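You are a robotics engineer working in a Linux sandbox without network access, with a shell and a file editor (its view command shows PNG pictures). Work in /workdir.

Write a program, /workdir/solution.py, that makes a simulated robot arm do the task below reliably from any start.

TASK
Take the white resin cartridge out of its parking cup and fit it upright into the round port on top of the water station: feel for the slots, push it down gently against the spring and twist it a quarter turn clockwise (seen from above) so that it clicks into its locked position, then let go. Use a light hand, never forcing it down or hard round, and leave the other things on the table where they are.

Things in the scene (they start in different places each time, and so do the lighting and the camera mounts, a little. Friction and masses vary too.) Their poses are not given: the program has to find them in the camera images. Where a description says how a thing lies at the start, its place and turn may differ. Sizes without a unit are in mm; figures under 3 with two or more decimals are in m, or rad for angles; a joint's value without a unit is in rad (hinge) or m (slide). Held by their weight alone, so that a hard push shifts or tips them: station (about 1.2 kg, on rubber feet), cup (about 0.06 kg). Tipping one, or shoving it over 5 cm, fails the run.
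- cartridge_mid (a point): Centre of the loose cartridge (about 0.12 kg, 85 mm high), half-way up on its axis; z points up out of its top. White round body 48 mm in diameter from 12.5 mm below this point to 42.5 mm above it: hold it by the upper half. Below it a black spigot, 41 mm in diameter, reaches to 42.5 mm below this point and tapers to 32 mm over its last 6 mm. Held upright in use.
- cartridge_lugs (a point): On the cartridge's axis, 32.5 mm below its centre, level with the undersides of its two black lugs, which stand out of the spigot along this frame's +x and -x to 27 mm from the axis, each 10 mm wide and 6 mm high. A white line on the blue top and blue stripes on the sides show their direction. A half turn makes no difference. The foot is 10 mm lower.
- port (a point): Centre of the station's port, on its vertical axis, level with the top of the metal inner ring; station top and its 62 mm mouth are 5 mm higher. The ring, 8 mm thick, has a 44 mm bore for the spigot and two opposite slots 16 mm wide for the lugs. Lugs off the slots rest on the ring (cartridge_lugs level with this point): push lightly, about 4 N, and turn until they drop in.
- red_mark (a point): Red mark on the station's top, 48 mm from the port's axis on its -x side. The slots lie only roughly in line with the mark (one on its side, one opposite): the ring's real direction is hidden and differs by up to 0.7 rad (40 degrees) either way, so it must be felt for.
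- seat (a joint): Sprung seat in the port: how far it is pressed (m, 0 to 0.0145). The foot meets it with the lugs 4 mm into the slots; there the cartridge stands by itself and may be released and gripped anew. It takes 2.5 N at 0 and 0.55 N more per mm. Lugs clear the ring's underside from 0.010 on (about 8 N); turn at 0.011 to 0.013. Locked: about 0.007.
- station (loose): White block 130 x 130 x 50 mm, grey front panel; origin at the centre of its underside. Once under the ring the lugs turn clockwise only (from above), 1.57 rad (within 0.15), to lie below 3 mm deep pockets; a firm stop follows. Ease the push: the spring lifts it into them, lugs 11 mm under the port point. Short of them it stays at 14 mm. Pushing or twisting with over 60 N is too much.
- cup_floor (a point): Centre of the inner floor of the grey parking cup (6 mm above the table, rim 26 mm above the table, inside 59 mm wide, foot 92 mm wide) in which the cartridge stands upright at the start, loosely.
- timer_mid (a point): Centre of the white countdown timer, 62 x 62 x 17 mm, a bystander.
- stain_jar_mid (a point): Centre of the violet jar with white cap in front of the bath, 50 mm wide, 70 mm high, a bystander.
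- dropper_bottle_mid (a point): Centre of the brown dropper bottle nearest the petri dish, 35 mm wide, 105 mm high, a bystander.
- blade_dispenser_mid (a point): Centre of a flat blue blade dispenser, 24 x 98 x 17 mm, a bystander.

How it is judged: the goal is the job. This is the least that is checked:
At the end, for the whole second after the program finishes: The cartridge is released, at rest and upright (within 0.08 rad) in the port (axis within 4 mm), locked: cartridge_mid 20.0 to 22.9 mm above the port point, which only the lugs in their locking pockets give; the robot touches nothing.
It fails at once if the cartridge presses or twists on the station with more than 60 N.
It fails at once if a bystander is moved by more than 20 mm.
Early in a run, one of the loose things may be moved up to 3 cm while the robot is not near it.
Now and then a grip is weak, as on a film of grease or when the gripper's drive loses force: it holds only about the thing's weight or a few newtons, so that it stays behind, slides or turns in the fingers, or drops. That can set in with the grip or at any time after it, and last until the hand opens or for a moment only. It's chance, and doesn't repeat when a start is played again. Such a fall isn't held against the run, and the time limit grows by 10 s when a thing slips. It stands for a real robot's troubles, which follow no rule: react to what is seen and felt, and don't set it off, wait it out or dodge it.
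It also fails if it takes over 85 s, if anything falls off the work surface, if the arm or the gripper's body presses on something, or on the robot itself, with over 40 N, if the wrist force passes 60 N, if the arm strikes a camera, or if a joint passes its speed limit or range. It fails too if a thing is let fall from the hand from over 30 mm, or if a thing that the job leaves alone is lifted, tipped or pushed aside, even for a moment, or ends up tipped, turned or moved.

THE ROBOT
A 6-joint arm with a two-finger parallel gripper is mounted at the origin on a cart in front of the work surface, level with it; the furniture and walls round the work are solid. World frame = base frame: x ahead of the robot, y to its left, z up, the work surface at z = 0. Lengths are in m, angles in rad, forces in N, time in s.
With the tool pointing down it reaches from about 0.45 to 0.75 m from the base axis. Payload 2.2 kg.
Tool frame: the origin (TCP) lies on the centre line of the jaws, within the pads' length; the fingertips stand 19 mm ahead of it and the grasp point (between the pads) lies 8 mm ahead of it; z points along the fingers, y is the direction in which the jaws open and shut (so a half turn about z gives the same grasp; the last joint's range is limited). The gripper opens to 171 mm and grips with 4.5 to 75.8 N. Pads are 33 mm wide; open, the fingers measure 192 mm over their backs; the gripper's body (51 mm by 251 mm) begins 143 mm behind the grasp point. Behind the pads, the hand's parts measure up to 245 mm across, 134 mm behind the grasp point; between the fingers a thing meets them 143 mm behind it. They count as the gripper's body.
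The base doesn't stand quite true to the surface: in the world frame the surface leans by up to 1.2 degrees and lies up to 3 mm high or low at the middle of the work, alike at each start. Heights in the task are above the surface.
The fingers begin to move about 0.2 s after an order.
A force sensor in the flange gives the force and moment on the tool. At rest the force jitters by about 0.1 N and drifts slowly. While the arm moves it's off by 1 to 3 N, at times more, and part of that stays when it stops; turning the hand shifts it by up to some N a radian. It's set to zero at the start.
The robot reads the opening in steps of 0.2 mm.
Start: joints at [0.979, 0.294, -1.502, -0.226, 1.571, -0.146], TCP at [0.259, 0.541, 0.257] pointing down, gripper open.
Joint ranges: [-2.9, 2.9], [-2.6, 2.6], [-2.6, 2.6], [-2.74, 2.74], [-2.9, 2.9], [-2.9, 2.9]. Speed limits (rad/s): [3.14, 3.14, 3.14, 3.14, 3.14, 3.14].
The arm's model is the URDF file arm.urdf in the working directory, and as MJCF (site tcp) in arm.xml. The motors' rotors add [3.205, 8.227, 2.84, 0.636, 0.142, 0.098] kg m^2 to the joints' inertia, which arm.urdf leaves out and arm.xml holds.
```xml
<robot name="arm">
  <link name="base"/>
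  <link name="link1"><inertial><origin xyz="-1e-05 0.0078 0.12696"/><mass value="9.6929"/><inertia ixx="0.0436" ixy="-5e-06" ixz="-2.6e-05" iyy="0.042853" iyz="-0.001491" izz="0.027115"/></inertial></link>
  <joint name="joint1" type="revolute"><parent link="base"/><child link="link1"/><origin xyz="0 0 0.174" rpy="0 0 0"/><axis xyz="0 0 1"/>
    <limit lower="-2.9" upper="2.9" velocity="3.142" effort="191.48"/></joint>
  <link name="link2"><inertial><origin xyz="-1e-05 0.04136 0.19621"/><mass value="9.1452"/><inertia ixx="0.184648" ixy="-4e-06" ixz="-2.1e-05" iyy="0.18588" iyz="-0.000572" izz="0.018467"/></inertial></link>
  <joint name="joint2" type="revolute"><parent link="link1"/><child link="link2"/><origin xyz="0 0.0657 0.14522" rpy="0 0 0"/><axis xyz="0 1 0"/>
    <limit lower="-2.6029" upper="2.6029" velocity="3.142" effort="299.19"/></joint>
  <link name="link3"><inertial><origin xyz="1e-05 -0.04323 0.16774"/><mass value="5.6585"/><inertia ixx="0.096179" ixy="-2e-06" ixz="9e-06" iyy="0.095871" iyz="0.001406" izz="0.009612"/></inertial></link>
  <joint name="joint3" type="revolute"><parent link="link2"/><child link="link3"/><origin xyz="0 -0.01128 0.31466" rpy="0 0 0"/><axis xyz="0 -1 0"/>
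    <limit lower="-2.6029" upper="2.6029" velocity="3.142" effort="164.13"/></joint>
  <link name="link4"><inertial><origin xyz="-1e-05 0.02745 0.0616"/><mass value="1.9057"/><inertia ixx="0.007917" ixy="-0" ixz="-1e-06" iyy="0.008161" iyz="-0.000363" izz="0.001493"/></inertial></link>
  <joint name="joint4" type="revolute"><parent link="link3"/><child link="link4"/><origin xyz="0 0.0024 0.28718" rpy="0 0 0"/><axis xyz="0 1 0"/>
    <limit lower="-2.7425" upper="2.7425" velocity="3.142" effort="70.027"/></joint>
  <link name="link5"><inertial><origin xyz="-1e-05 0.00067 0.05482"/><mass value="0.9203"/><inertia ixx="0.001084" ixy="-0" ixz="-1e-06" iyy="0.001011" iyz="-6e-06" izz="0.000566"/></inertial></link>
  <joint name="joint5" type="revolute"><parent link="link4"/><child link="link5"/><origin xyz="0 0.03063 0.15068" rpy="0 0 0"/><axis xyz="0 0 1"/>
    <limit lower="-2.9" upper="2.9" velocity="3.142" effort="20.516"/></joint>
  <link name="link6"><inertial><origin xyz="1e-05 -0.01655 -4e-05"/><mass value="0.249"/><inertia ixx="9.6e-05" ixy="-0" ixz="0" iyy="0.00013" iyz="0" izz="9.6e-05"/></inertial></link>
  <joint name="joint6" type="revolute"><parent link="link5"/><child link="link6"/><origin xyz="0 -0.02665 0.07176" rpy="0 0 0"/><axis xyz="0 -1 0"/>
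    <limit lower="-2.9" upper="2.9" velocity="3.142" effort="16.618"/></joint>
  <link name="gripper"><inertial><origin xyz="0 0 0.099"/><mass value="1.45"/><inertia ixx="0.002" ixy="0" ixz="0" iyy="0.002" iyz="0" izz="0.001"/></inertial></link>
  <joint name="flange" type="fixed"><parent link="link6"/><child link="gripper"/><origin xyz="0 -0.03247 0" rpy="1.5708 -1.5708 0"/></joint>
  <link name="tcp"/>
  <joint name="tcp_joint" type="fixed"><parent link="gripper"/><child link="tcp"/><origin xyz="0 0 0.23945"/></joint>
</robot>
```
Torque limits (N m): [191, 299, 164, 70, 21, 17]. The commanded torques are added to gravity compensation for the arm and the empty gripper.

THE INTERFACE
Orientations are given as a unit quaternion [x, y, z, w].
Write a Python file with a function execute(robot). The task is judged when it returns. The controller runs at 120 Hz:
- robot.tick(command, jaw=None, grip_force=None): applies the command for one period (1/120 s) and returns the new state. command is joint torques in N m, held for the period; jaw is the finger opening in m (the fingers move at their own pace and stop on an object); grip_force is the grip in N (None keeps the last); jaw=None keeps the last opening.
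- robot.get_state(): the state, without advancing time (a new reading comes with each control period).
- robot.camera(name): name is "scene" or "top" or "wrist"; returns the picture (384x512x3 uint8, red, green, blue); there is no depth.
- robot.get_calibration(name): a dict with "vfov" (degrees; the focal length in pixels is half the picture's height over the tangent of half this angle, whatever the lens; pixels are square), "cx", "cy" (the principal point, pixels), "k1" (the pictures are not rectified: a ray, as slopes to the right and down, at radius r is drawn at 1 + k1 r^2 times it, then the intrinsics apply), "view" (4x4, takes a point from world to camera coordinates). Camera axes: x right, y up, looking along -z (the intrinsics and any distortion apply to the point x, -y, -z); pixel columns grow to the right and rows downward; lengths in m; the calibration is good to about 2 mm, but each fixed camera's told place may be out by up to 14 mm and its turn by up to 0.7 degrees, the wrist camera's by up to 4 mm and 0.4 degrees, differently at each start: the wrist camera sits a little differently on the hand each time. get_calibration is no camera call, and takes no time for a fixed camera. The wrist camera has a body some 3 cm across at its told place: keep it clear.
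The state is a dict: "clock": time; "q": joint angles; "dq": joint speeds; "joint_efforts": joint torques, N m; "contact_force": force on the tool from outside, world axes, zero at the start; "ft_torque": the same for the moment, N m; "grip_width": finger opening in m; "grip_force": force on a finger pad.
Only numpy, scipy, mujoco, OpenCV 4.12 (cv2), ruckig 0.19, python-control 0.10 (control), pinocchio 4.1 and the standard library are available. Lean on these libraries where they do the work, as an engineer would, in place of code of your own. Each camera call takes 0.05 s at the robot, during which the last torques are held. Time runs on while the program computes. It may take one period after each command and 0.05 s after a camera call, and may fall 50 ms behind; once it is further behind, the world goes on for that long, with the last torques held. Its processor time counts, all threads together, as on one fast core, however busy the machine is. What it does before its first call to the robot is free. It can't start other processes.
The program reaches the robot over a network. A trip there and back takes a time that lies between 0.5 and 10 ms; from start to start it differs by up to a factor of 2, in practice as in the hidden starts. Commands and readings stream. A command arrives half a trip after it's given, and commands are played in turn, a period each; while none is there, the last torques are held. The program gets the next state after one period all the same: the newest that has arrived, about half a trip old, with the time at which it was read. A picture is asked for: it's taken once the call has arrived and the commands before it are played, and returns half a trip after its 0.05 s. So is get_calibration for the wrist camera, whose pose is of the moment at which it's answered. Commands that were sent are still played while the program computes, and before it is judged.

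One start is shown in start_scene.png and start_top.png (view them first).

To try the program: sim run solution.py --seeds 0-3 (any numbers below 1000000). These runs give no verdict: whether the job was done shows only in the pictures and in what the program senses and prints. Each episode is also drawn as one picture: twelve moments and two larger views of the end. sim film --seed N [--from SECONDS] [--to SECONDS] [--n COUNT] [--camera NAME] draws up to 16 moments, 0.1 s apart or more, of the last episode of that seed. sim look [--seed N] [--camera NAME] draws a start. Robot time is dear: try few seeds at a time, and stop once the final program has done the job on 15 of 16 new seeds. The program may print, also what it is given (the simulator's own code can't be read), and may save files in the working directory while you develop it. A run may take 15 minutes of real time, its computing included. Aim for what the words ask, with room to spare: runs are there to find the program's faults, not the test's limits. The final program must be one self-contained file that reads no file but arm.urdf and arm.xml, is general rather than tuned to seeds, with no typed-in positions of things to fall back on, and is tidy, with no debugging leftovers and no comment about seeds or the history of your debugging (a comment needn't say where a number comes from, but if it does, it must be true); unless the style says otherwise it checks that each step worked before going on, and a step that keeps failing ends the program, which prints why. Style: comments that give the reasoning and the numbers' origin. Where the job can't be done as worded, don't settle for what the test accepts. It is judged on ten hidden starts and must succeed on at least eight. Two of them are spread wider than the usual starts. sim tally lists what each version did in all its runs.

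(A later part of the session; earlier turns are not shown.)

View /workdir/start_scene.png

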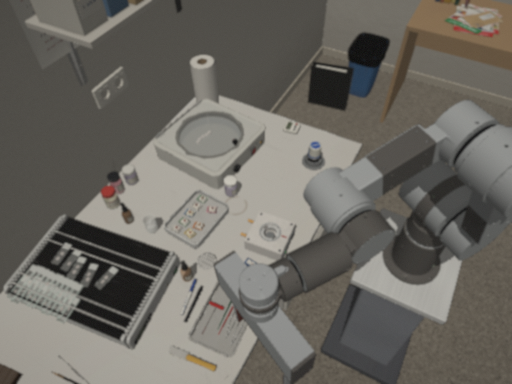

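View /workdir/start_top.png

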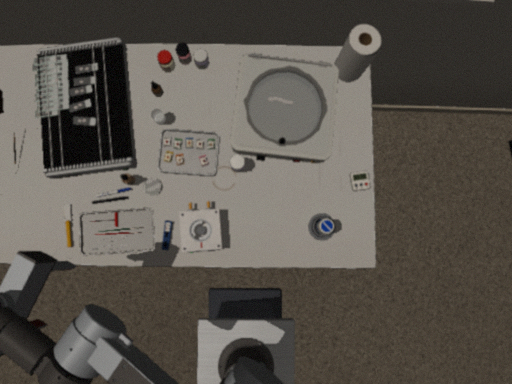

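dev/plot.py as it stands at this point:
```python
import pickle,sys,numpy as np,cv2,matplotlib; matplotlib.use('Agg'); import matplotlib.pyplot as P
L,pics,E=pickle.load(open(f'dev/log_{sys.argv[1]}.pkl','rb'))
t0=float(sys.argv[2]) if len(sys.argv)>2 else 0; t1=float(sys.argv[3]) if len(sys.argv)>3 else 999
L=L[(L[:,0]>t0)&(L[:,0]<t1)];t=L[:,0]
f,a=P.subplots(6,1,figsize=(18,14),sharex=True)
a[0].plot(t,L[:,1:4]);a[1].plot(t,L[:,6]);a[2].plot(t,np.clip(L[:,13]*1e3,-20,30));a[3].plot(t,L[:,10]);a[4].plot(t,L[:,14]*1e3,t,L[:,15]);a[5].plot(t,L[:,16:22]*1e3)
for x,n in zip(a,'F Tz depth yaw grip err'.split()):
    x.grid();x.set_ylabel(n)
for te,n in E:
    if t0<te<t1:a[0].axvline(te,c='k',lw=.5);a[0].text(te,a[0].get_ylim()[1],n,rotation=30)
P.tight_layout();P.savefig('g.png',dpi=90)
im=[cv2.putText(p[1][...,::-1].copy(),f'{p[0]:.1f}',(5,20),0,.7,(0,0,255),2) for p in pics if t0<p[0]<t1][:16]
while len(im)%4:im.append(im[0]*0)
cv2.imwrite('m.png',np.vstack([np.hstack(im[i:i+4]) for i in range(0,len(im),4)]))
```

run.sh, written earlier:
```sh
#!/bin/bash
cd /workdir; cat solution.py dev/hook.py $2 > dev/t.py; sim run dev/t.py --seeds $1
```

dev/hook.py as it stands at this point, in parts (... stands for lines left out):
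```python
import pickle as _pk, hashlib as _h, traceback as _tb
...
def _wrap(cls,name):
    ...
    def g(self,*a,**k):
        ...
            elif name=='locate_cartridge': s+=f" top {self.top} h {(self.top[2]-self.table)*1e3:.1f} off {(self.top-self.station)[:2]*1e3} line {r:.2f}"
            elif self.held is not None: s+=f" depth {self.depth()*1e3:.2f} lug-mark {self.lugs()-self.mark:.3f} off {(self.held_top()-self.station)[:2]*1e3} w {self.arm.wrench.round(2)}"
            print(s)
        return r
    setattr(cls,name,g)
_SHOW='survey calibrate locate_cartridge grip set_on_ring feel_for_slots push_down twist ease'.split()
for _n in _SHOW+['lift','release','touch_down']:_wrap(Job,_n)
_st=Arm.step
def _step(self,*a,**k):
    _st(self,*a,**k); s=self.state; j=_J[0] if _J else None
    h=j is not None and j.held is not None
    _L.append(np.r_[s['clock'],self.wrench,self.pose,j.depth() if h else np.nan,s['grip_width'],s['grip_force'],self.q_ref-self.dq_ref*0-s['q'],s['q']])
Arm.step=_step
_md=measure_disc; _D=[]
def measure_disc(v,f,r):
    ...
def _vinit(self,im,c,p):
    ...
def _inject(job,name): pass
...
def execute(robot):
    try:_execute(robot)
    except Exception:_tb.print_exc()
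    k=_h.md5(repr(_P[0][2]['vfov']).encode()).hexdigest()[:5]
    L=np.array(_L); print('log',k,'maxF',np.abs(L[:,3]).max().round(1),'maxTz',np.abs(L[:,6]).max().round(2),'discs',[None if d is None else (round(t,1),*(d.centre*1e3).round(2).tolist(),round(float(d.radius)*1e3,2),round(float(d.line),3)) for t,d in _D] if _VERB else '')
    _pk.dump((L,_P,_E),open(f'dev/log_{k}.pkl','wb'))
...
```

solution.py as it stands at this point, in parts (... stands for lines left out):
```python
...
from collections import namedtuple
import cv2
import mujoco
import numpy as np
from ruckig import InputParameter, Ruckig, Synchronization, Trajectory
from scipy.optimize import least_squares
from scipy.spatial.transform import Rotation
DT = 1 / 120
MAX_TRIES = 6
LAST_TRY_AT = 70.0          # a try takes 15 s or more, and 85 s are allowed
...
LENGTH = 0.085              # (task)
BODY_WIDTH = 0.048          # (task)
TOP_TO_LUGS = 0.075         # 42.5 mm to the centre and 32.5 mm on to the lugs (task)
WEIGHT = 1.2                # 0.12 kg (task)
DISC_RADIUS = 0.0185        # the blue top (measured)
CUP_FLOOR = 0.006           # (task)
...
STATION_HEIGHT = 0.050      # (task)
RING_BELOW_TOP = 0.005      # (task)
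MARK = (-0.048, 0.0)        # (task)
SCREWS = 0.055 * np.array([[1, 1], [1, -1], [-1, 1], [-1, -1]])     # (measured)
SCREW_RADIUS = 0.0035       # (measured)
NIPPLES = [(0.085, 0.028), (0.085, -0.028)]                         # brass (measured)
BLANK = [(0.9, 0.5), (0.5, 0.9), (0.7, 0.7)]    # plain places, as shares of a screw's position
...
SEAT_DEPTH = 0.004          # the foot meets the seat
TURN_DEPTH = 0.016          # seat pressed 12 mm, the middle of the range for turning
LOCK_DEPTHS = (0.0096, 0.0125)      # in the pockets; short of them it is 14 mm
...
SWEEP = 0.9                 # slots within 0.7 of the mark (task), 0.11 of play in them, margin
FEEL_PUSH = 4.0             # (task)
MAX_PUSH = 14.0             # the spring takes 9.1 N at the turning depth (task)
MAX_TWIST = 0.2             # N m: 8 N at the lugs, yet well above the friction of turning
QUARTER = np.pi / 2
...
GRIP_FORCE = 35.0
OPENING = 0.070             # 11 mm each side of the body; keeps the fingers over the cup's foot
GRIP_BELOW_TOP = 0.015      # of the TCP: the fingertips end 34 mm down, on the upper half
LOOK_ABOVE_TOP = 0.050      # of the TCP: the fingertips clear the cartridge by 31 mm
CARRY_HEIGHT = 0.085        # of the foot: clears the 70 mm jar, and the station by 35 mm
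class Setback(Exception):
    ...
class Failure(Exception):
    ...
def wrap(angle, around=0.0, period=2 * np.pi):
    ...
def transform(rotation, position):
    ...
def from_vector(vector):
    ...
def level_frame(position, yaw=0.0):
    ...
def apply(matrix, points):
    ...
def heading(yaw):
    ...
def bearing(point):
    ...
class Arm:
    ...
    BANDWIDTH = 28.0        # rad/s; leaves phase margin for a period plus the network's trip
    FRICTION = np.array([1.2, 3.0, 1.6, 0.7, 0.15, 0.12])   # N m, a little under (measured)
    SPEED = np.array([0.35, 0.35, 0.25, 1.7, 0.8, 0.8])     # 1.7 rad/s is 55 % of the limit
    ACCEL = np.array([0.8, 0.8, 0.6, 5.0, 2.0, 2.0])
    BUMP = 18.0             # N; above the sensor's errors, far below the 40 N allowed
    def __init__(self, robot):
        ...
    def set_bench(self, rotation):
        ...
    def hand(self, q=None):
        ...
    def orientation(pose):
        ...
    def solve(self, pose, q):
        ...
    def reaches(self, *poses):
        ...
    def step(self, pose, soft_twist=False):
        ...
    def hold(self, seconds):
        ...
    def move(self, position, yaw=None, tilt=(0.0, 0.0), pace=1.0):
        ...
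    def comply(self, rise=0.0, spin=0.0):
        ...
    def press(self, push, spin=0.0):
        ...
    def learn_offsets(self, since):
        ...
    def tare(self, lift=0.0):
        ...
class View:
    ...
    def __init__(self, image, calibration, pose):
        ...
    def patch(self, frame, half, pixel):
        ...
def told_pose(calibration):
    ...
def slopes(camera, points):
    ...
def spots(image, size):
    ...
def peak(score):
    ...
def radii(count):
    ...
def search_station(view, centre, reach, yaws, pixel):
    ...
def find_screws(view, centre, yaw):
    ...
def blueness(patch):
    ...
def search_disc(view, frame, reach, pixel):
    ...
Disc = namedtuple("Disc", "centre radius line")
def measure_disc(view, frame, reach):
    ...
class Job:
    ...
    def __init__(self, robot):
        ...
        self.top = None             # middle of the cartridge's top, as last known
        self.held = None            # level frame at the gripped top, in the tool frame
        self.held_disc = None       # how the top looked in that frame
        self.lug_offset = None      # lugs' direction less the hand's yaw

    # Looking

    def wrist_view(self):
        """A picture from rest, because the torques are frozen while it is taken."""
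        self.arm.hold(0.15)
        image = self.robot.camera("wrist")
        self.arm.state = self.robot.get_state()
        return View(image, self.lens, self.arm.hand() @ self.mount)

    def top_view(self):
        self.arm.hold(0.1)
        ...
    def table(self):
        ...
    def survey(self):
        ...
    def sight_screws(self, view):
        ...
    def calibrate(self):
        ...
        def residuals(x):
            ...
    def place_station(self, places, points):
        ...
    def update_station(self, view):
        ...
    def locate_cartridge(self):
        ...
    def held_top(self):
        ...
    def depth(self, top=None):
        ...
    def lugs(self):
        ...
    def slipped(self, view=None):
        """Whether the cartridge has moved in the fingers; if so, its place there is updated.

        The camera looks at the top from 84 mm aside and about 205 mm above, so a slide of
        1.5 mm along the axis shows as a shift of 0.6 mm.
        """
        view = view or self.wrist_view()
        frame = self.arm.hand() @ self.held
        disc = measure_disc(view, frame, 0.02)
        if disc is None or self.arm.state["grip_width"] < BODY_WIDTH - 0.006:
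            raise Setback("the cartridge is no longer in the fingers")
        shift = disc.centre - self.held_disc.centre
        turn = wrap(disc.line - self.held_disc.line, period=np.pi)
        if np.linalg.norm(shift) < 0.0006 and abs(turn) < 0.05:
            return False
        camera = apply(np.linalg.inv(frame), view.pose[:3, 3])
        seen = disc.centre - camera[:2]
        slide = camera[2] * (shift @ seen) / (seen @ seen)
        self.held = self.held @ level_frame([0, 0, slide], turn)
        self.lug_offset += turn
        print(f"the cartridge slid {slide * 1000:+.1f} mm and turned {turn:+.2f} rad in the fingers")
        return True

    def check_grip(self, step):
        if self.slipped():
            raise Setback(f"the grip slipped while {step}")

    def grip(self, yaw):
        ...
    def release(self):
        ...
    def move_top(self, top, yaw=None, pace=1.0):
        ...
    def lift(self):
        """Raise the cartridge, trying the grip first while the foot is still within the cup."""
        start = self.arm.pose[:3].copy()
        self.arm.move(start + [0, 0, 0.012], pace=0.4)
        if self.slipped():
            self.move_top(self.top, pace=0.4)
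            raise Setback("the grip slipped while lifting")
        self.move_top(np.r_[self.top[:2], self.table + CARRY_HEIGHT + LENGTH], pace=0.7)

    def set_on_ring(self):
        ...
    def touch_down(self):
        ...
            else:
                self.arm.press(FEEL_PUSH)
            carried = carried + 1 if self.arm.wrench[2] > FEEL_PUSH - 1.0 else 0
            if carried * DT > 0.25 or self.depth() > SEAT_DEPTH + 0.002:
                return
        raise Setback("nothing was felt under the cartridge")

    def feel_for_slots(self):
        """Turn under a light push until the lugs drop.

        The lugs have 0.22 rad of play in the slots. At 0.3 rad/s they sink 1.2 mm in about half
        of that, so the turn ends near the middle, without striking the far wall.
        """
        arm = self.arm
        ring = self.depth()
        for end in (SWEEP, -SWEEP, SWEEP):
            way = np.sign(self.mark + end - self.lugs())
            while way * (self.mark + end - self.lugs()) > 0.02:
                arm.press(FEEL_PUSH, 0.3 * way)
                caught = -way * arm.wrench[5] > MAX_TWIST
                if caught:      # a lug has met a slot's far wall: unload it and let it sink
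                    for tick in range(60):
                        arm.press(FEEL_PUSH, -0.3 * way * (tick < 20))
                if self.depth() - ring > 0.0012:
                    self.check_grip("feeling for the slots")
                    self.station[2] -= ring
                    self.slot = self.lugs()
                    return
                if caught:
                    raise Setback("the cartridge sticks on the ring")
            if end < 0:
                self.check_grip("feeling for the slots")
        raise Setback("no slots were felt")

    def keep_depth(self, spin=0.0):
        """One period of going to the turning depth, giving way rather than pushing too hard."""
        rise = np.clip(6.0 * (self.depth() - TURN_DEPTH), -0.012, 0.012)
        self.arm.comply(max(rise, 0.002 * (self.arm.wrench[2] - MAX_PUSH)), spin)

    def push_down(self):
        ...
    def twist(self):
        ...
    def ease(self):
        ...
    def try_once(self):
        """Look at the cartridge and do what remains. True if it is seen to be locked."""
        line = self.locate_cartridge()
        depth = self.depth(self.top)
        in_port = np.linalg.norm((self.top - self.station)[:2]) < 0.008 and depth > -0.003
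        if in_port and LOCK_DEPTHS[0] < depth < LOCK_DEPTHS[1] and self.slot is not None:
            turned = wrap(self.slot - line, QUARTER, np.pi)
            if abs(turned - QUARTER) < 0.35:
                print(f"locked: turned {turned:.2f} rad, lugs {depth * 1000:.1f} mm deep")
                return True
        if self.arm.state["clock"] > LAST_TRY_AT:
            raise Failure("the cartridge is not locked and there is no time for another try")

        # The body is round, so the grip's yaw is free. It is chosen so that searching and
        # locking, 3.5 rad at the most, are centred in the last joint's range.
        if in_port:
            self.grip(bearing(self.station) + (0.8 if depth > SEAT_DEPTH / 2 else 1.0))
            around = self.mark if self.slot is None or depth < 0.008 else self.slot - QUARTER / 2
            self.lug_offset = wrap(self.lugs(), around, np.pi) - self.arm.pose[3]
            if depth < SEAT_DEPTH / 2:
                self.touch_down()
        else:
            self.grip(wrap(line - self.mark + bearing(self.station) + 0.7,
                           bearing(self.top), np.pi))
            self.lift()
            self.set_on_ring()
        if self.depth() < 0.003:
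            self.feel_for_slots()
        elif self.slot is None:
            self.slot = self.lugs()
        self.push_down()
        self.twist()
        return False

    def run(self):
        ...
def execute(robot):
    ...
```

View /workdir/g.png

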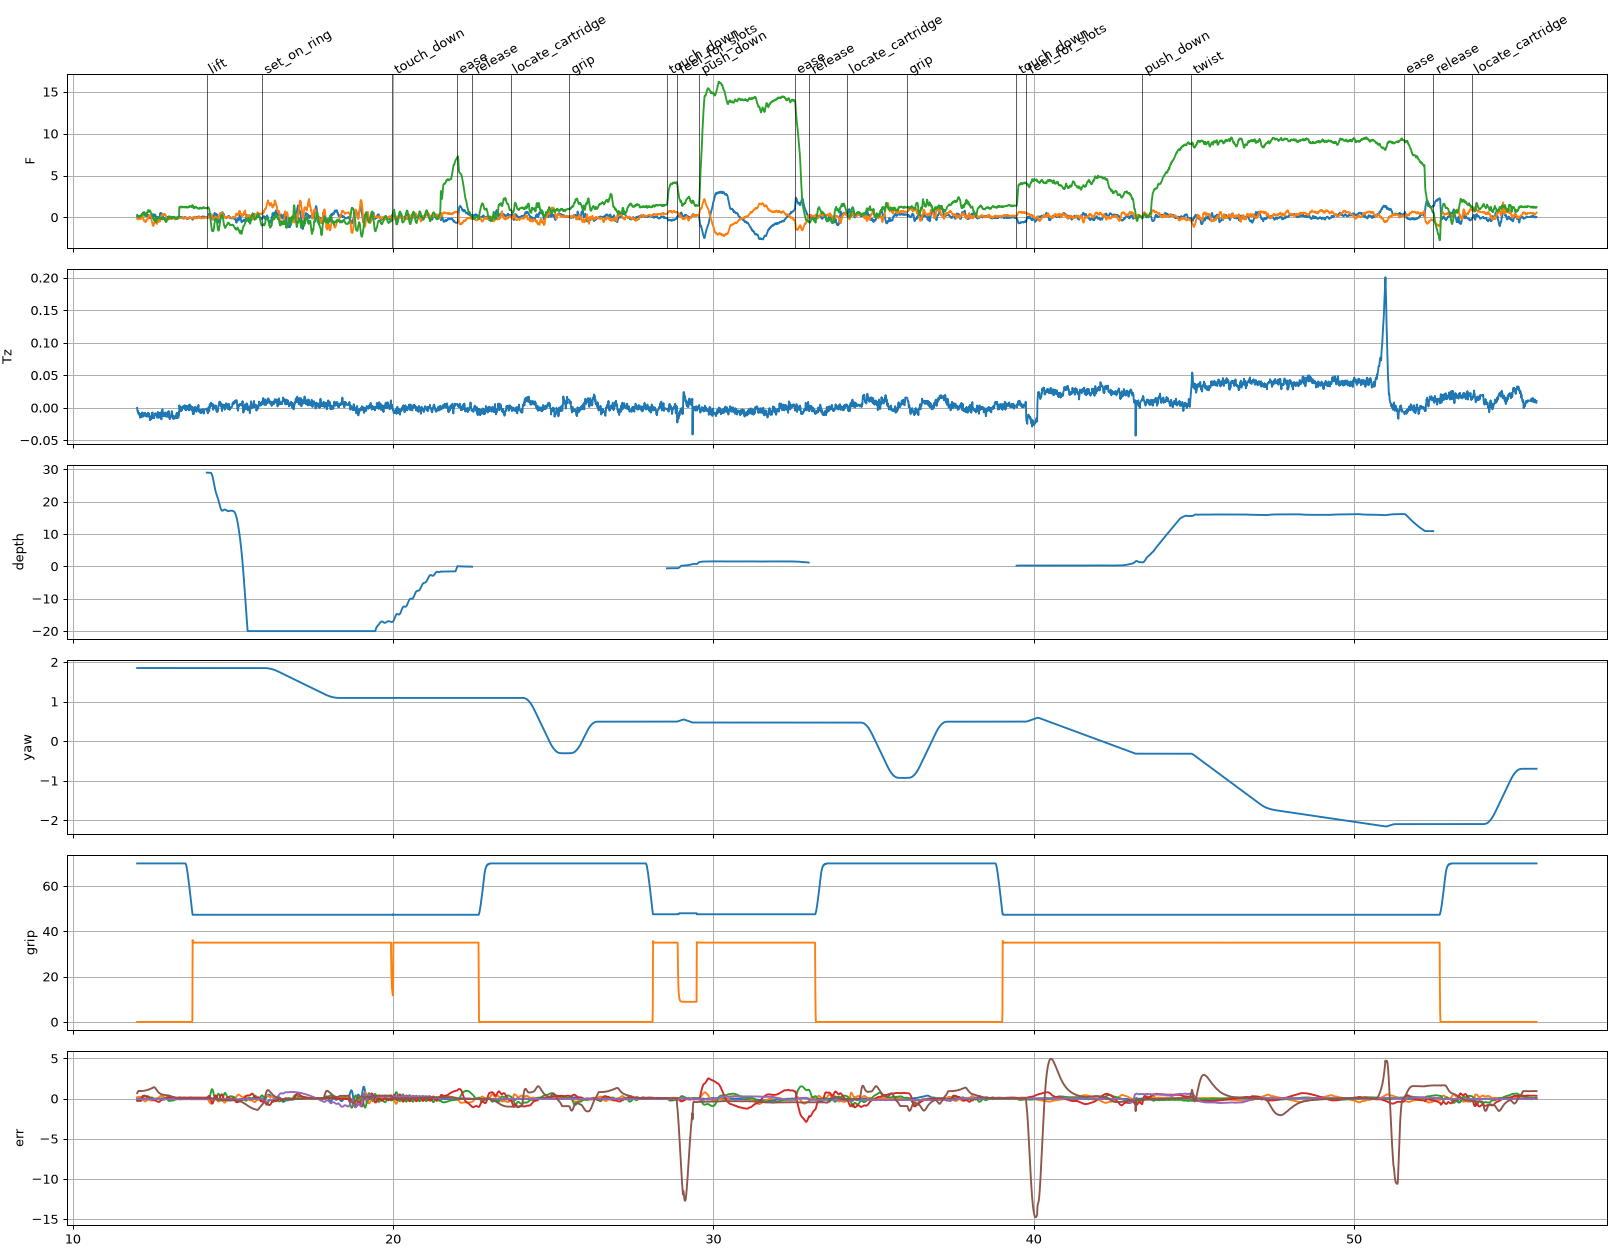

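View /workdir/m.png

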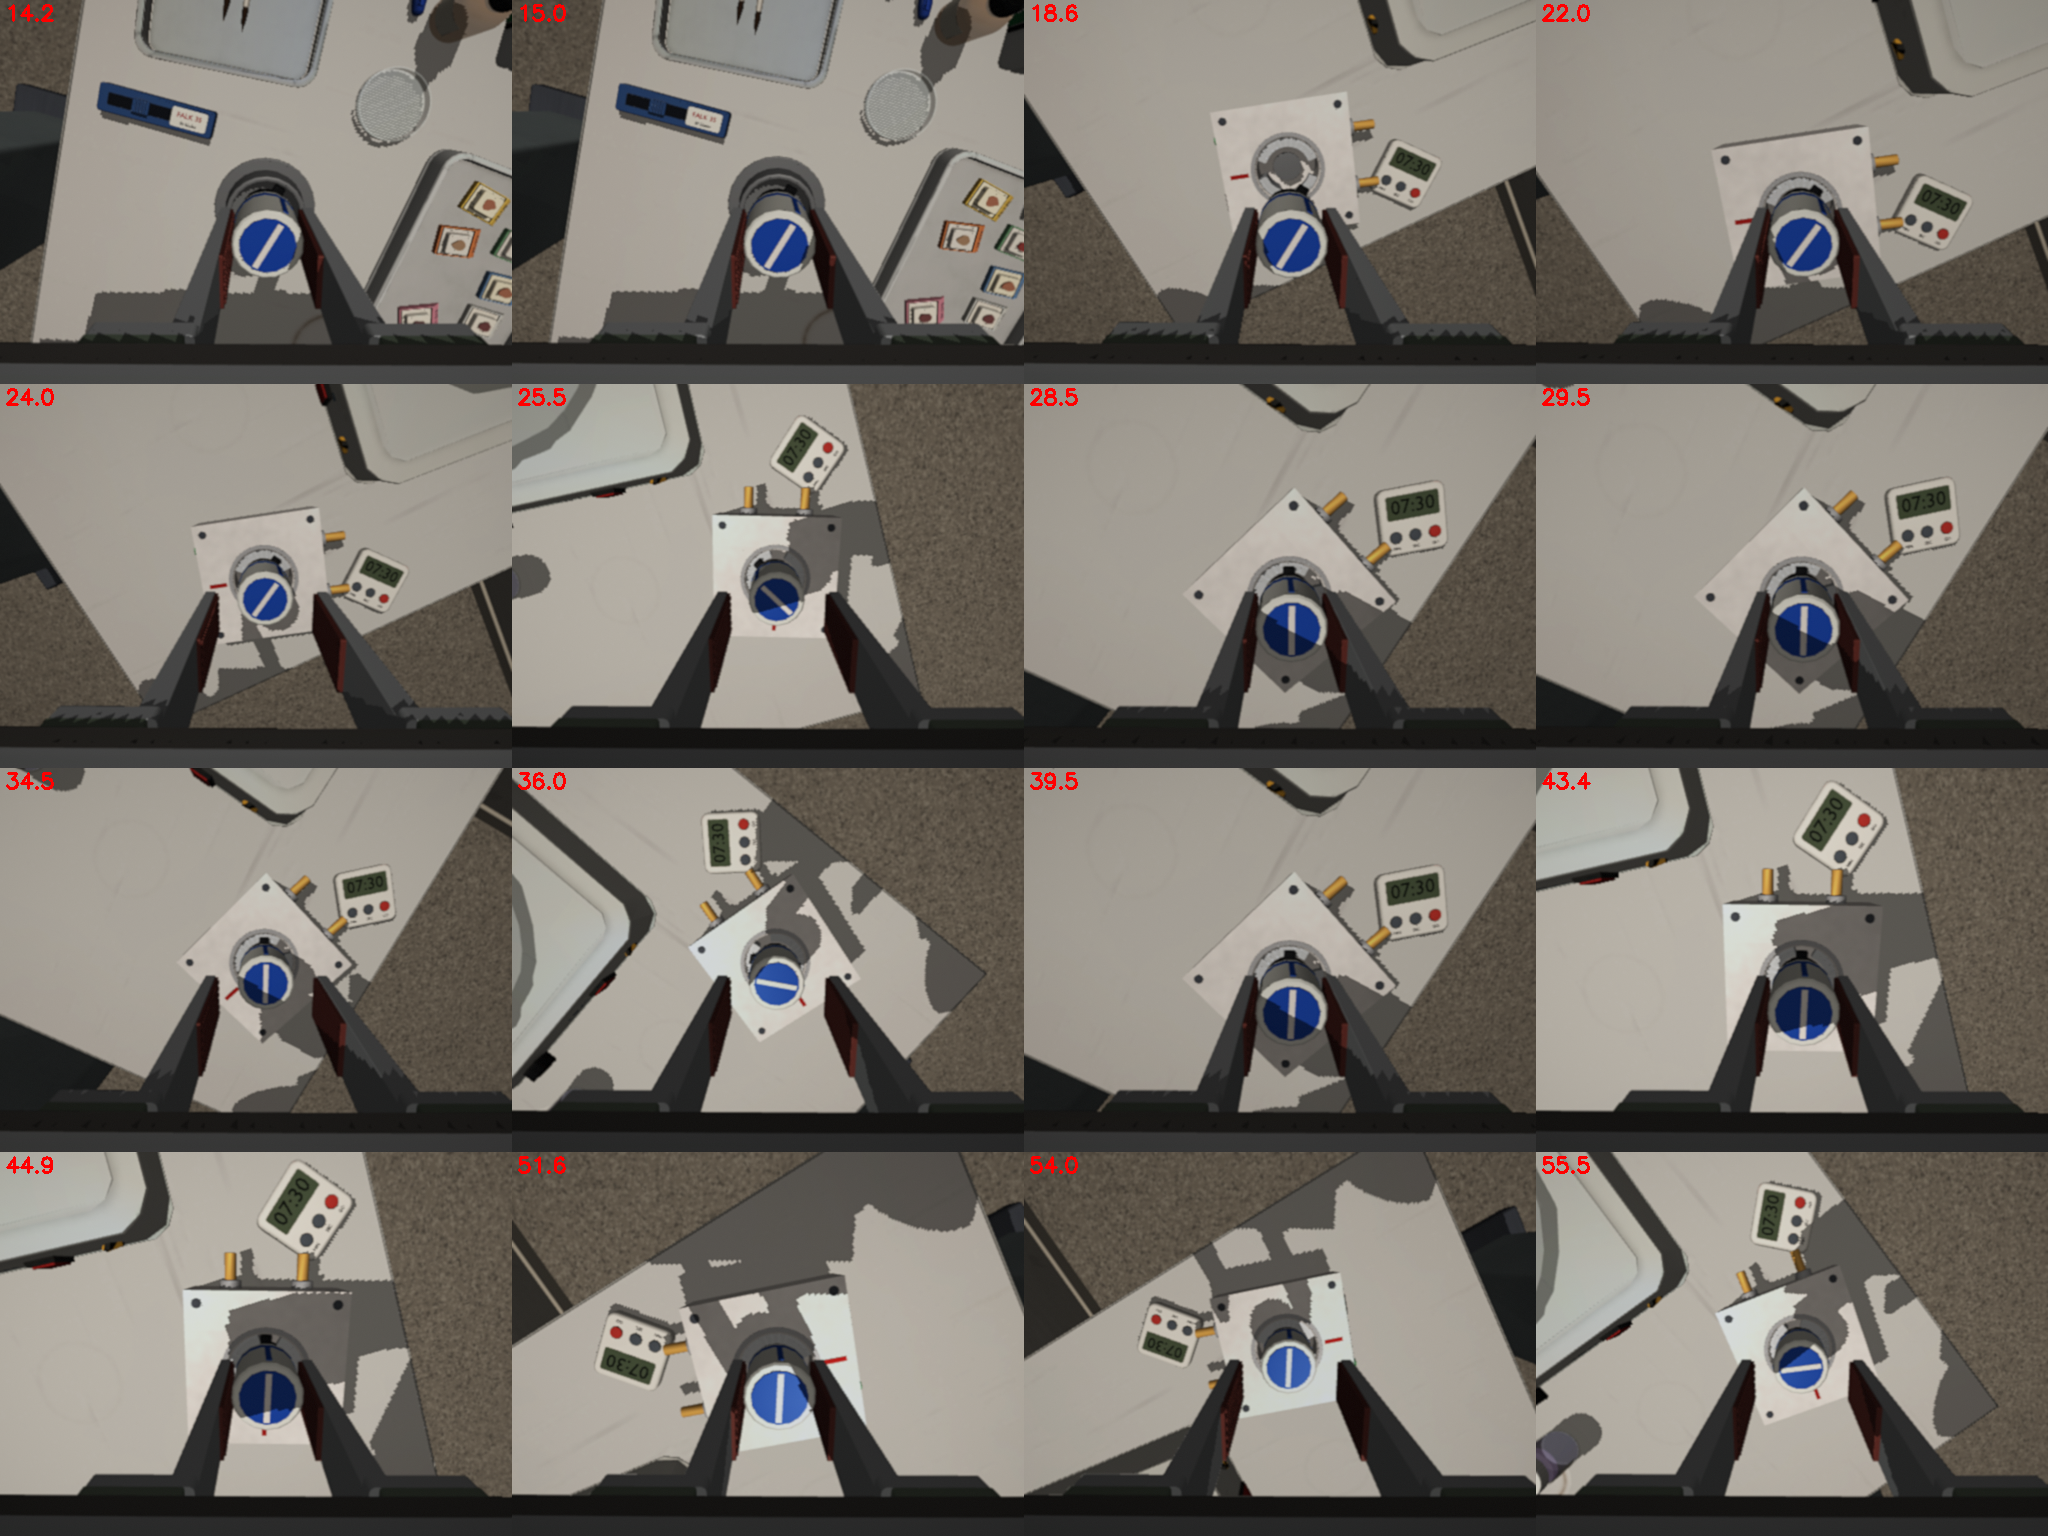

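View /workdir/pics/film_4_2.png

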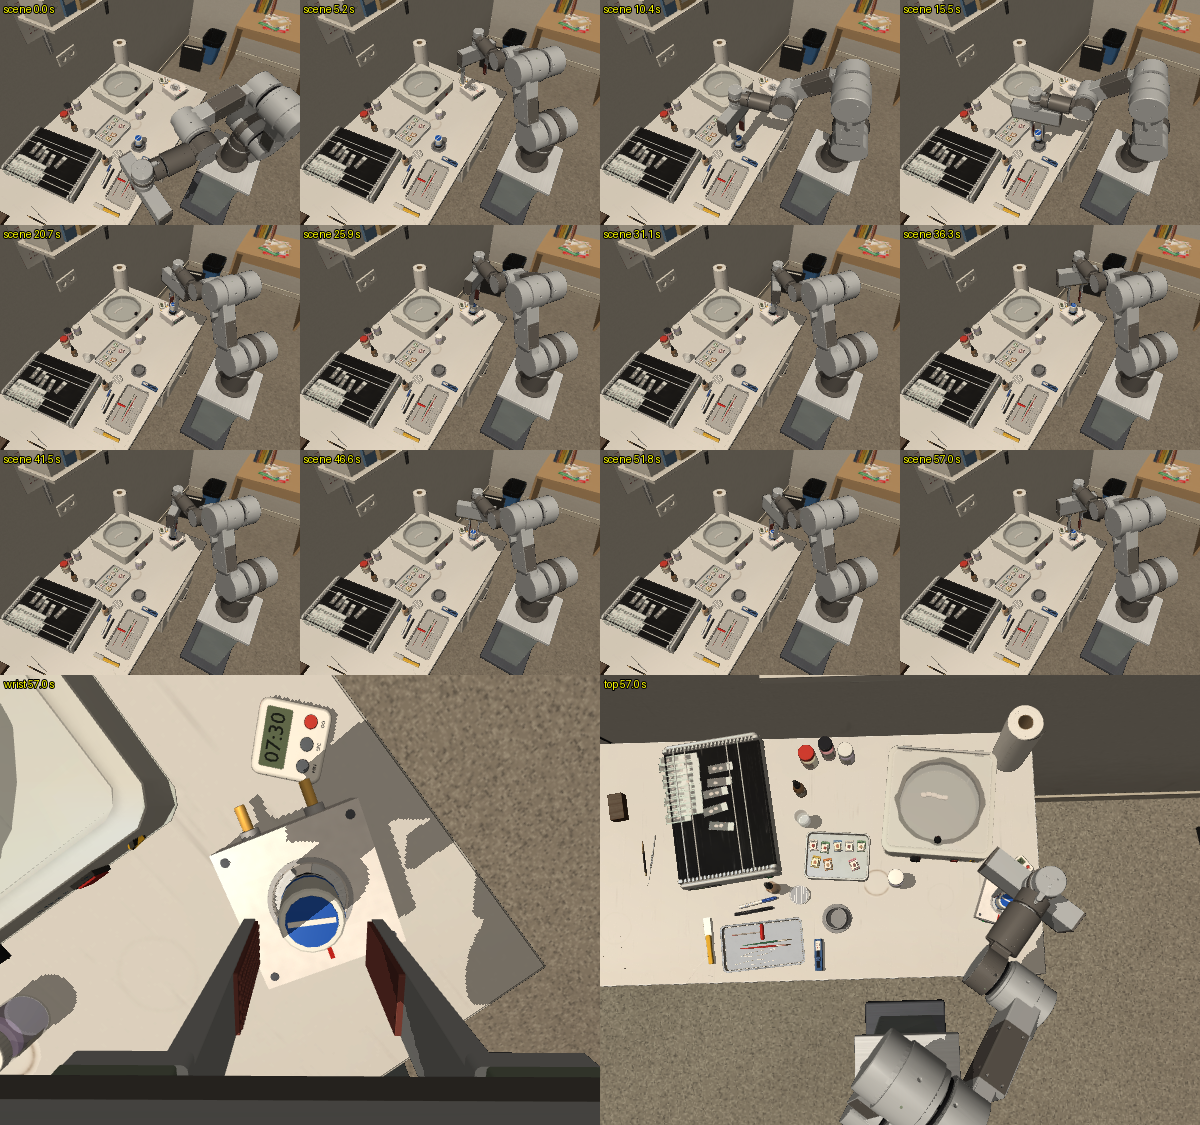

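```bash
cd /workdir; python3 dev/plot.py 944c2 17.5 23; cp g.png g1.png; python3 dev/plot.py 944c2 41 45.5; python3 -c "
import pickle,numpy as np
L,p,E=pickle.load(open('dev/log_944c2.pkl','rb'));print(np.unique(np.round(np.diff(L[:,0]),3),return_counts=True))"
```

View /workdir/g1.png

View /workdir/g.png

```text
(array([0.008, 0.058, 0.067, 0.283]), array([6500,   19,    2,    1]))
```

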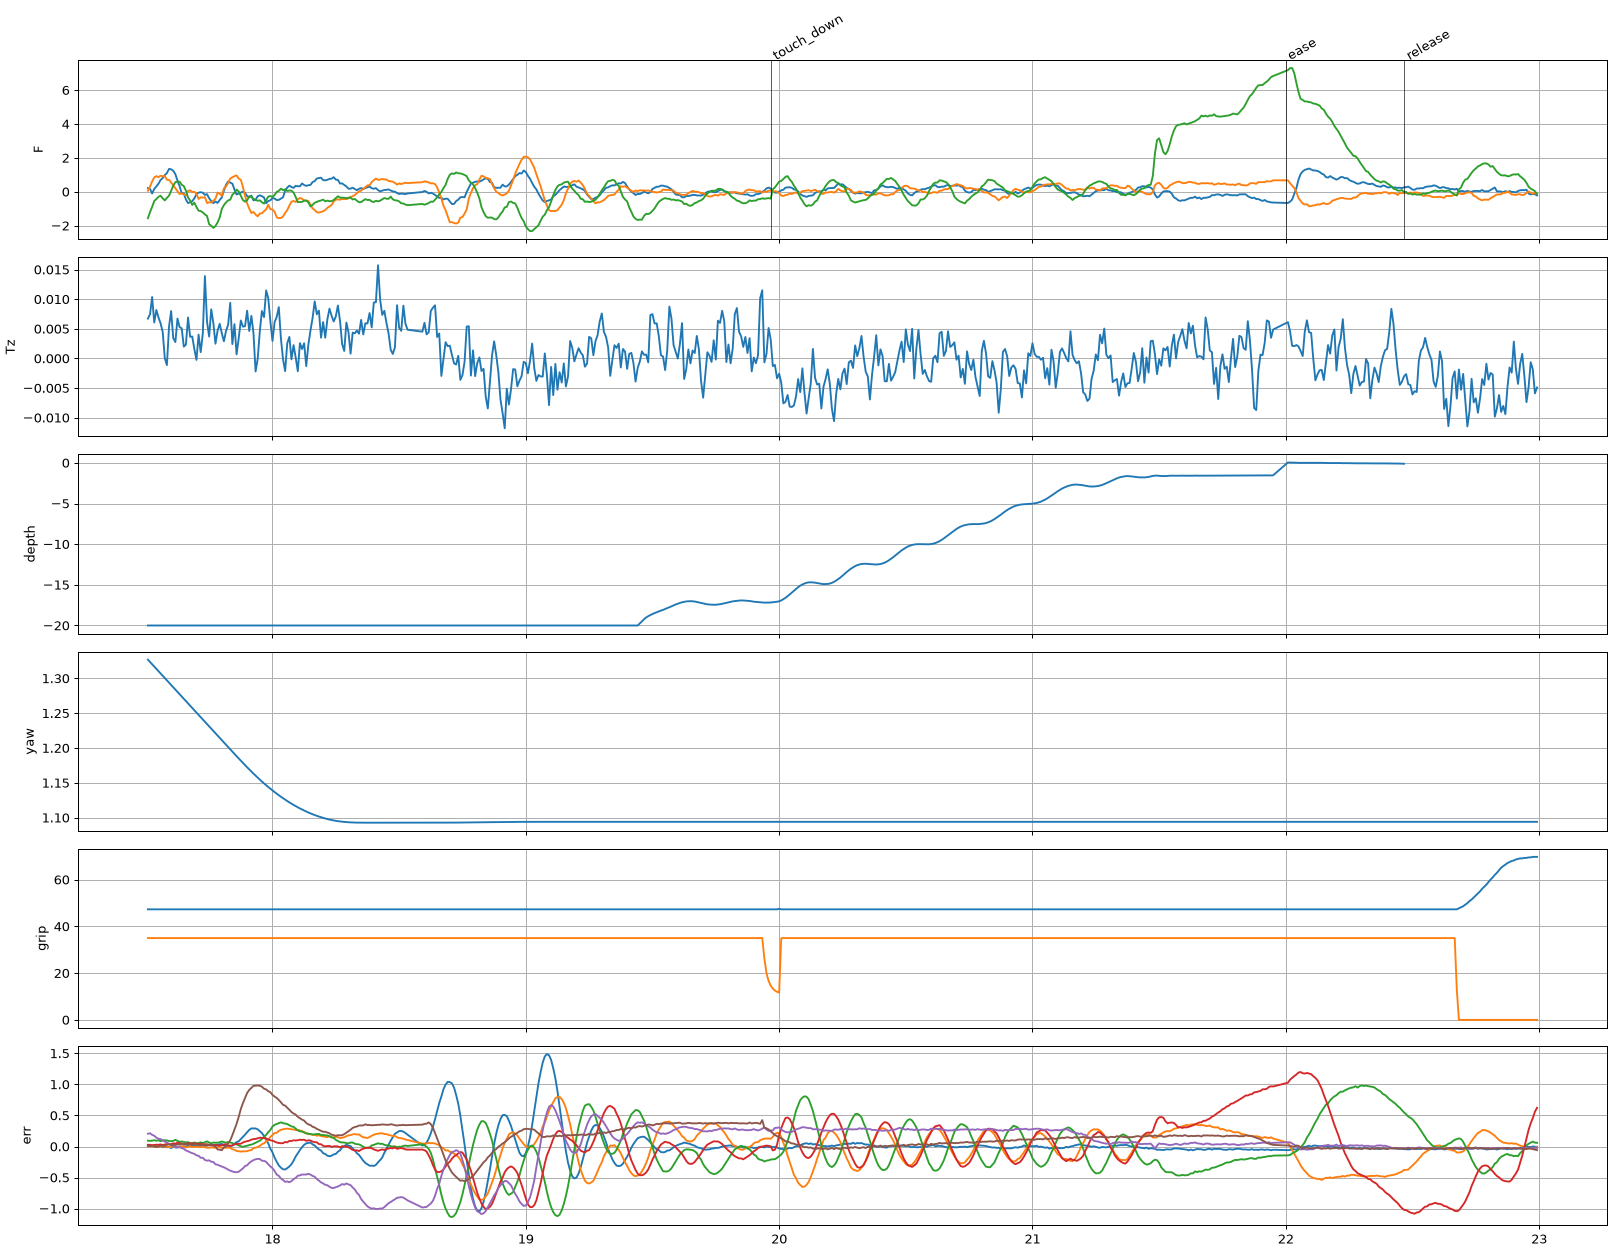

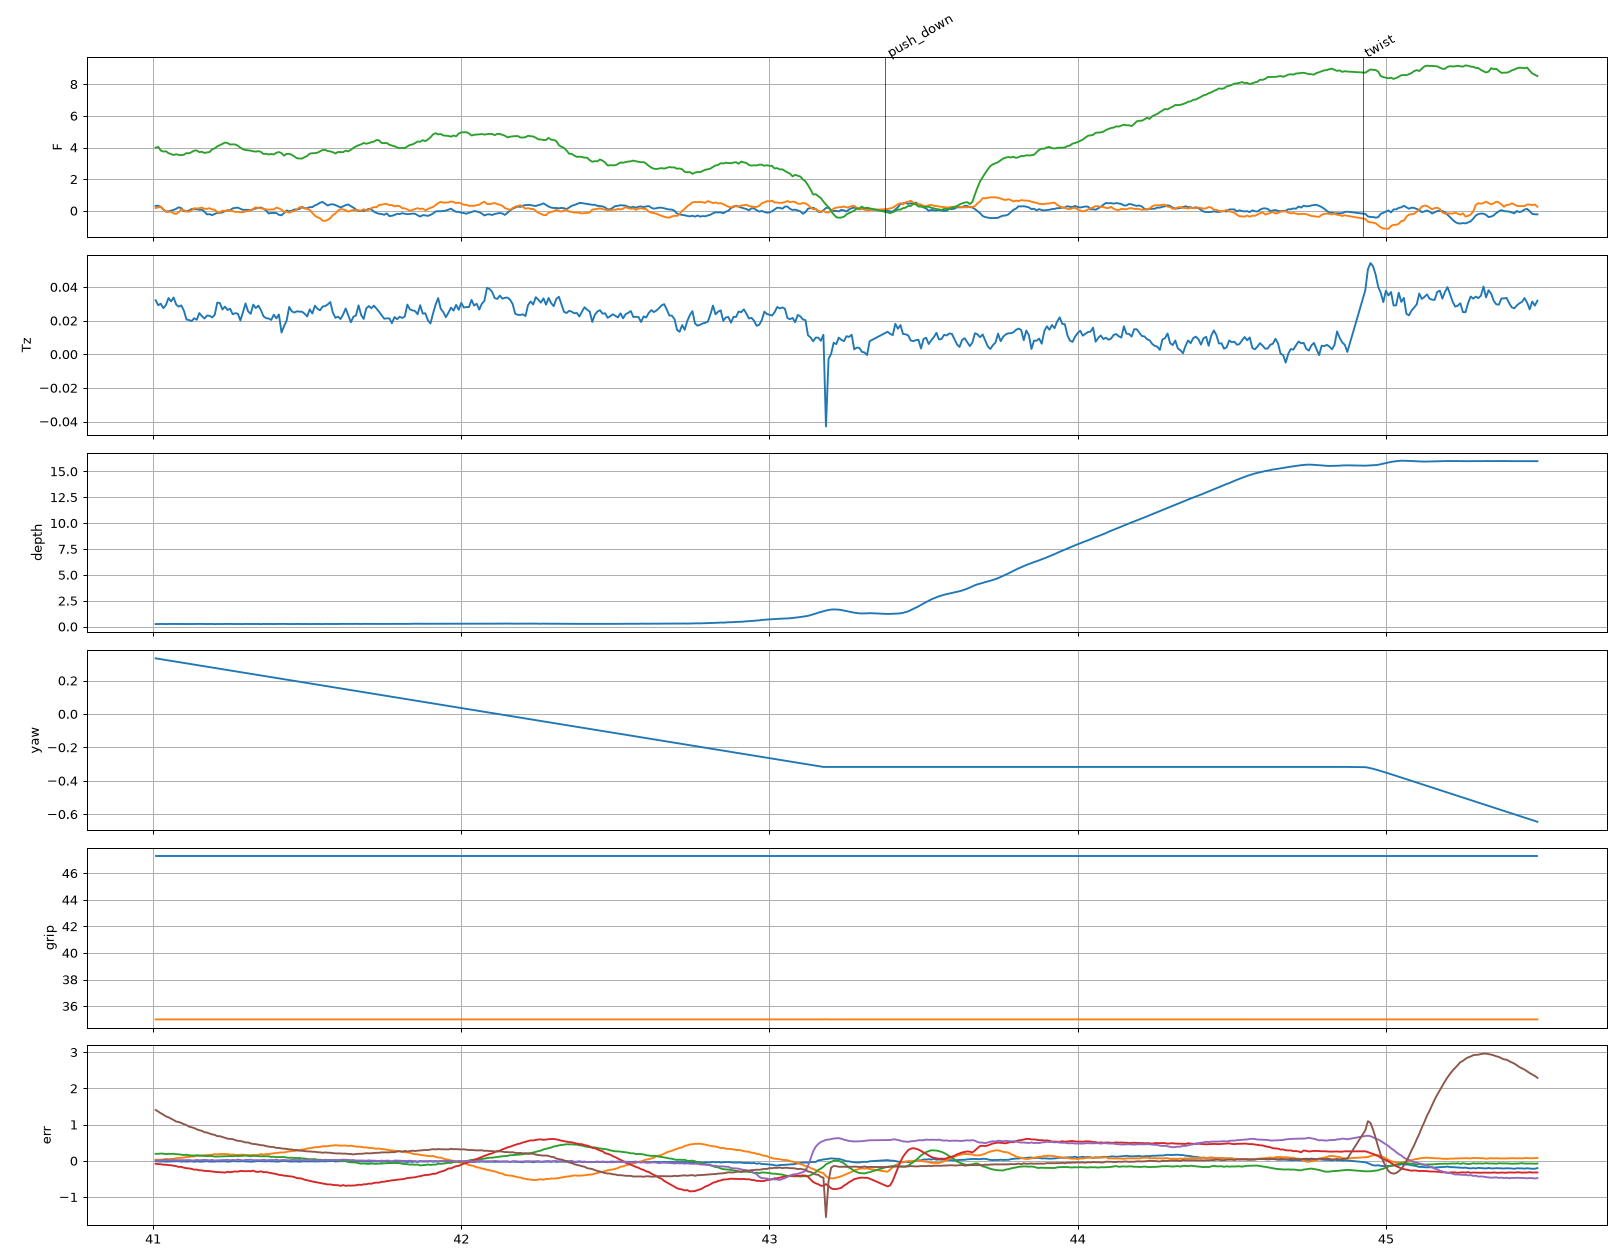

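```bash
cd /workdir; cat > dev/id.py <<'E'
import pickle,numpy as np,mujoco
from scipy.signal import butter,filtfilt
np.set_printoptions(precision=3,suppress=True,linewidth=150)
L,_=pickle.load(open('dev/p1.pkl','rb')); L=L[:370]
q=L[:,7:13];dq=L[:,13:19];tau=L[:,19:25];eff=L[:,25:31]
m=mujoco.MjModel.from_xml_path('arm.xml');d=mujoco.MjData(m);G=[]
for x in q: d.qpos[:]=x;mujoco.mj_forward(m,d);G.append(d.qfrc_bias.copy())
eff=eff-np.array(G)
for j in range(4):
    n=len(q);A=np.stack([tau[6-k:n-k,j] for k in range(7)]+[np.ones(n-6),np.arange(n-6)/n],1); print('eff',j,np.linalg.lstsq(A,eff[6:,j],rcond=None)[0])
for j in range(4):
    v=np.gradient(q[:,j])*120; a=filtfilt(*butter(2,.15),np.gradient(v)*120); print('dq lag ms',j,-1e3*np.sum((dq[:,j]-v)*a)/np.sum(a*a), np.std(np.diff(q[330:,j],2)))
L,p,E=pickle.load(open('dev/log_944c2.pkl','rb'))
k=(L[:,0]>18.45)&(L[:,0]<18.8);print(L[k][:,[0,7,8,9,16,17,18,19]]*[1,1e3,1e3,1e3,1e3,1e3,1e3,1e3])
E
python3 dev/id.py
```

```text
eff 0 [ 0.928  0.071  0.041  0.025 -0.012 -0.066 -0.113 -0.057 -0.358]
eff 1 [ 0.937  0.003 -0.014 -0.013 -0.006  0.007  0.03  -0.76   0.881]
eff 2 [ 0.924  0.023  0.009 -0.014 -0.008 -0.005  0.014 -0.202  0.242]
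eff 3 [ 0.877  0.039  0.026  0.008 -0.001  0.013 -0.06  -0.051 -0.027]
dq lag ms 0 0.013793549262333685 2.246391897779174e-05
dq lag ms 1 -0.43073420976409854 1.725852377975123e-05
dq lag ms 2 0.027050604716570847 1.4473949166310365e-05
dq lag ms 3 1.2366802346309236 1.5156614194016334e-05
[[  18.458  528.404 -327.785  153.564    0.028    0.185    0.019   -0.034]
 [  18.467  528.404 -327.785  153.564    0.094    0.179    0.004   -0.024]
 [  18.475  528.404 -327.785  153.564    0.149    0.169    0.      -0.031]
 [  18.483  528.404 -327.785  153.564    0.204    0.168    0.003   -0.015]
 [  18.492  528.404 -327.785  153.564    0.226    0.148   -0.012   -0.038]
 [  18.5    528.404 -327.785  153.564    0.248    0.137   -0.002   -0.029]
 [  18.508  528.404 -327.785  153.564    0.251    0.134   -0.005   -0.025]
 [  18.517  528.404 -327.785  153.564    0.239    0.124    0.01    -0.033]
 [  18.525  528.404 -327.785  153.564    0.217    0.113    0.015   -0.046]
 [  18.533  528.404 -327.785  153.564    0.19     0.104    0.009   -0.051]
 [  18.592  528.404 -327.784  153.564    0.015    0.047    0.036   -0.049]
 [  18.6    528.406 -327.78   153.561    0.029    0.046    0.019   -0.059]
 [  18.608  528.412 -327.768  153.552    0.062    0.049   -0.003   -0.081]
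 [  18.617  528.424 -327.745  153.535    0.127    0.059   -0.038   -0.144]
 [  18.625  528.444 -327.707  153.506    0.212    0.054   -0.103   -0.21 ]
 [  18.633  528.473 -327.651  153.464    0.32     0.055   -0.207   -0.299]
 [  18.642  528.514 -327.573  153.405    0.44     0.049   -0.353   -0.371]
 [  18.65   528.568 -327.469  153.327    0.572    0.033   -0.487   -0.41 ]
 [  18.658  528.638 -327.335  153.227    0.701    0.022   -0.624   -0.412]
 [  18.667  528.725 -327.168  153.101    0.805   -0.011   -0.778   -0.4  ]
 [  18.675  528.832 -326.963  152.948    0.923   -0.03    -0.904   -0.369]
 [  18.683  528.959 -326.718  152.764    0.997   -0.065   -0.999   -0.324]
 [  18.692  529.11  -326.429  152.547    1.042   -0.061   -1.074   -0.271]
 [  18.7    529.286 -326.092  152.294    1.037   -0.084   -1.127   -0.246]
 [  18.708  529.489 -325.702  152.002    1.016   -0.101   -1.137   -0.197]
 [  18.717  529.721 -325.258  151.668    0.949   -0.113   -1.116   -0.16 ]
 [  18.725  529.981 -324.76   151.295    0.83    -0.137   -1.071   -0.139]
 [  18.733  530.267 -324.211  150.883    0.691   -0.166   -0.988   -0.111]
 [  18.742  530.577 -323.615  150.436    0.492   -0.214   -0.896   -0.089]
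 [  18.75   530.91  -322.976  149.956    0.266   -0.289   -0.768   -0.098]
 [  18.758  531.264 -322.298  149.447    0.029   -0.353   -0.621   -0.155]
 [  18.767  531.636 -321.584  148.912   -0.226   -0.432   -0.454   -0.209]
 [  18.775  532.025 -320.838  148.352   -0.452   -0.531   -0.289   -0.297]
 [  18.783  532.429 -320.063  147.771   -0.675   -0.608   -0.125   -0.388]
 [  18.792  532.845 -319.264  147.171   -0.843   -0.693    0.024   -0.51 ]]
```

```bash
cd /workdir; python3 - <<'E'
s=open('solution.py').read()
def rep(a,b):
    global s
    assert a in s,a
    s=s.replace(a,b)
rep('''    def wrist_view(self):
        """A picture from rest, because the torques are frozen while it is taken."""
        self.arm.hold(0.15)
''','''    def wrist_view(self, settle=0.15):
        """A picture from rest, because the torques are frozen while it is taken."""
        self.arm.hold(settle)
''')
rep("view = view or self.wrist_view()","view = view or self.wrist_view(settle=0.0)")
rep("if self.slipped():\n            self.move_top","if self.slipped(self.wrist_view()):\n            self.move_top")
a=s.index("    def feel_for_slots"); b=s.index("    def keep_depth")
s=s[:a]+'''    def feel_for_slots(self):
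        """Turn to and fro under a light push until the lugs drop onto the seat."""
        arm = self.arm
        self.held = self.held @ level_frame([0, 0, self.depth()])   # on the ring it is 0
        for end in (SWEEP, -SWEEP, SWEEP):
            way = np.sign(self.mark + end - self.lugs())
            while way * (self.mark + end - self.lugs()) > 0.02:
                arm.press(FEEL_PUSH, 0.3 * way)
                caught = -way * arm.wrench[5] > MAX_TWIST       # on a slot's far wall
                if not caught and self.depth() < 0.0015:
                    continue
                for tick in range(round(1.5 / DT)):
                    arm.press(FEEL_PUSH, -0.3 * way * (caught and tick < 20))
                    if self.depth() > SEAT_DEPTH + 0.001:
                        break
                self.check_grip("feeling for the slots")    # a slide feels just like the drop
                if self.depth() > SEAT_DEPTH - 0.001:
                    return
                if caught:
                    raise Setback("the cartridge sticks on the ring")
            if end < 0:
                self.check_grip("feeling for the slots")
        raise Setback("no slots were felt")

'''+s[b:]
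rep('''        elif self.slot is None:
            self.slot = self.lugs()''','''        if self.depth() < 0.008 or self.slot is None:
            self.slot = self.lugs()''')
rep("< 0.0006 and","< 0.0005 and")
open('solution.py','w').write(s)
s=open('dev/hook.py').read()
rep("s['q']])","s['q'],s['dq'],s['joint_efforts'],_T[0]])")
rep("_st=Arm.step","""_T=[np.zeros(6)]
class _R:
    def __init__(s,r):s.r=r
    def __getattr__(s,n):return getattr(s.r,n)
    def tick(s,t,j,g):
        _T[0]=t; return s.r.tick(t,*_grip(j,g))
def _grip(j,g):return j,g
_st=Arm.step""")
rep("try:_execute(robot)","try:_execute(_R(robot))")
rep("round(t,1)","round(float(t),1)")
open('dev/hook.py','w').write(s)
E
cat > dev/inj_walls.py <<'E'
def _inject(job,name):
    if name=='push_down':
        a=job.arm; w=[]
        for way in (1,-1):
            for i in range(600):
                a.press(4,.12*way)
                if -way*a.wrench[5]>.12:break
            w.append(job.lugs()-job.slot)
        print('walls rel. to slot estimate',w)
        while job.lugs()-job.slot<np.mean(w): a.press(4,.2)
        job.slot=job.lugs()
E
dev/run.sh 2 dev/inj_walls.py
```

```text
seed 2: ran (41.99 s, 0.1 s of it while the program computed)
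  peaks (forces smoothed over 0.04 s; joint_speed as a share of its limit): {'wrist_N': 7.83, 'joint_speed': 0.55}
  printed:
        0.0 survey st [ 0.5375 -0.31    0.05  ] mark -0.342 top [0.522 0.212 0.091] lean [0. 0.] mount [ 0.0836 -0.0075 -0.2193]
        0.1 calibrate st [ 0.5422 -0.3011  0.0507] mark -0.330 top [0.522 0.212 0.091] lean [ 0.0008 -0.0136] mount [ 0.0861 -0.0083 -0.2193]
        6.6 locate_cartridge top [0.5101 0.2072 0.0896] h 88.9 off [-32.1884 508.3112] line 1.32
       10.4 grip depth 31.08 lug-mark 1.656 off [-32.2708 508.1382] w [-0.03 -0.07  1.1  -0.    0.   -0.  ]
       15.8 set_on_ring depth 0.35 lug-mark 0.900 off [ 0.2606 -0.1563] w [-0.43  0.25  4.4   0.1   0.16 -0.  ]
       22.1 feel_for_slots depth 5.07 lug-mark -0.070 off [-0.0583 -0.0348] w [ 0.3  -0.45  3.1  -0.13 -0.09  0.01]
    walls rel. to slot estimate [np.float64(0.08566666666666672), np.float64(-0.13166666666666693)]
       26.5 push_down depth 15.70 lug-mark -0.089 off [ 0.0005 -0.1134] w [-1.19 -0.25  8.72 -0.14  0.3  -0.01]
       30.6 twist depth 15.85 lug-mark -1.809 off [0.2408 0.1771] w [-0.61  0.38  9.23 -0.02  0.05  0.  ]
       36.5 ease depth 10.88 lug-mark -1.809 off [0.0843 0.4068] w [ 1.17 -0.55  0.41 -0.41 -0.44 -0.02]
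       38.7 locate_cartridge top [ 0.5423 -0.3006  0.1098] h 109.2 off [0.2041 0.1905] line 1.00
    locked: turned 1.71 rad, lugs 10.8 mm deep
    log 944c2 maxF 9.8 maxTz 0.2 discs [(8.8, -11.76, -5.24, 18.02, 1.327), (10.3, 0.24, 0.46, 17.73, 1.324), (14.0, -0.08, -0.17, 18.07, 1.326), (14.8, -0.02, 0.04, 18.02, 0.0), (18.4, -0.03, 0.09, 18.0, 0.0), (22.0, -0.06, 0.09, 18.0, 0.0), (26.4, 0.06, 0.13, 18.04, -0.001), (30.5, 0.09, 0.12, 18.05, 0.0), (36.5, -0.01, 0.04, 18.38, 0.0), (39.0, -0.04, 0.04, 18.17, 1.004), (40.4, -0.15, 0.14, 17.8, 1.004)]
seed 2 drawn, picture: /workdir/pics/film_5_2.png
1 run
```

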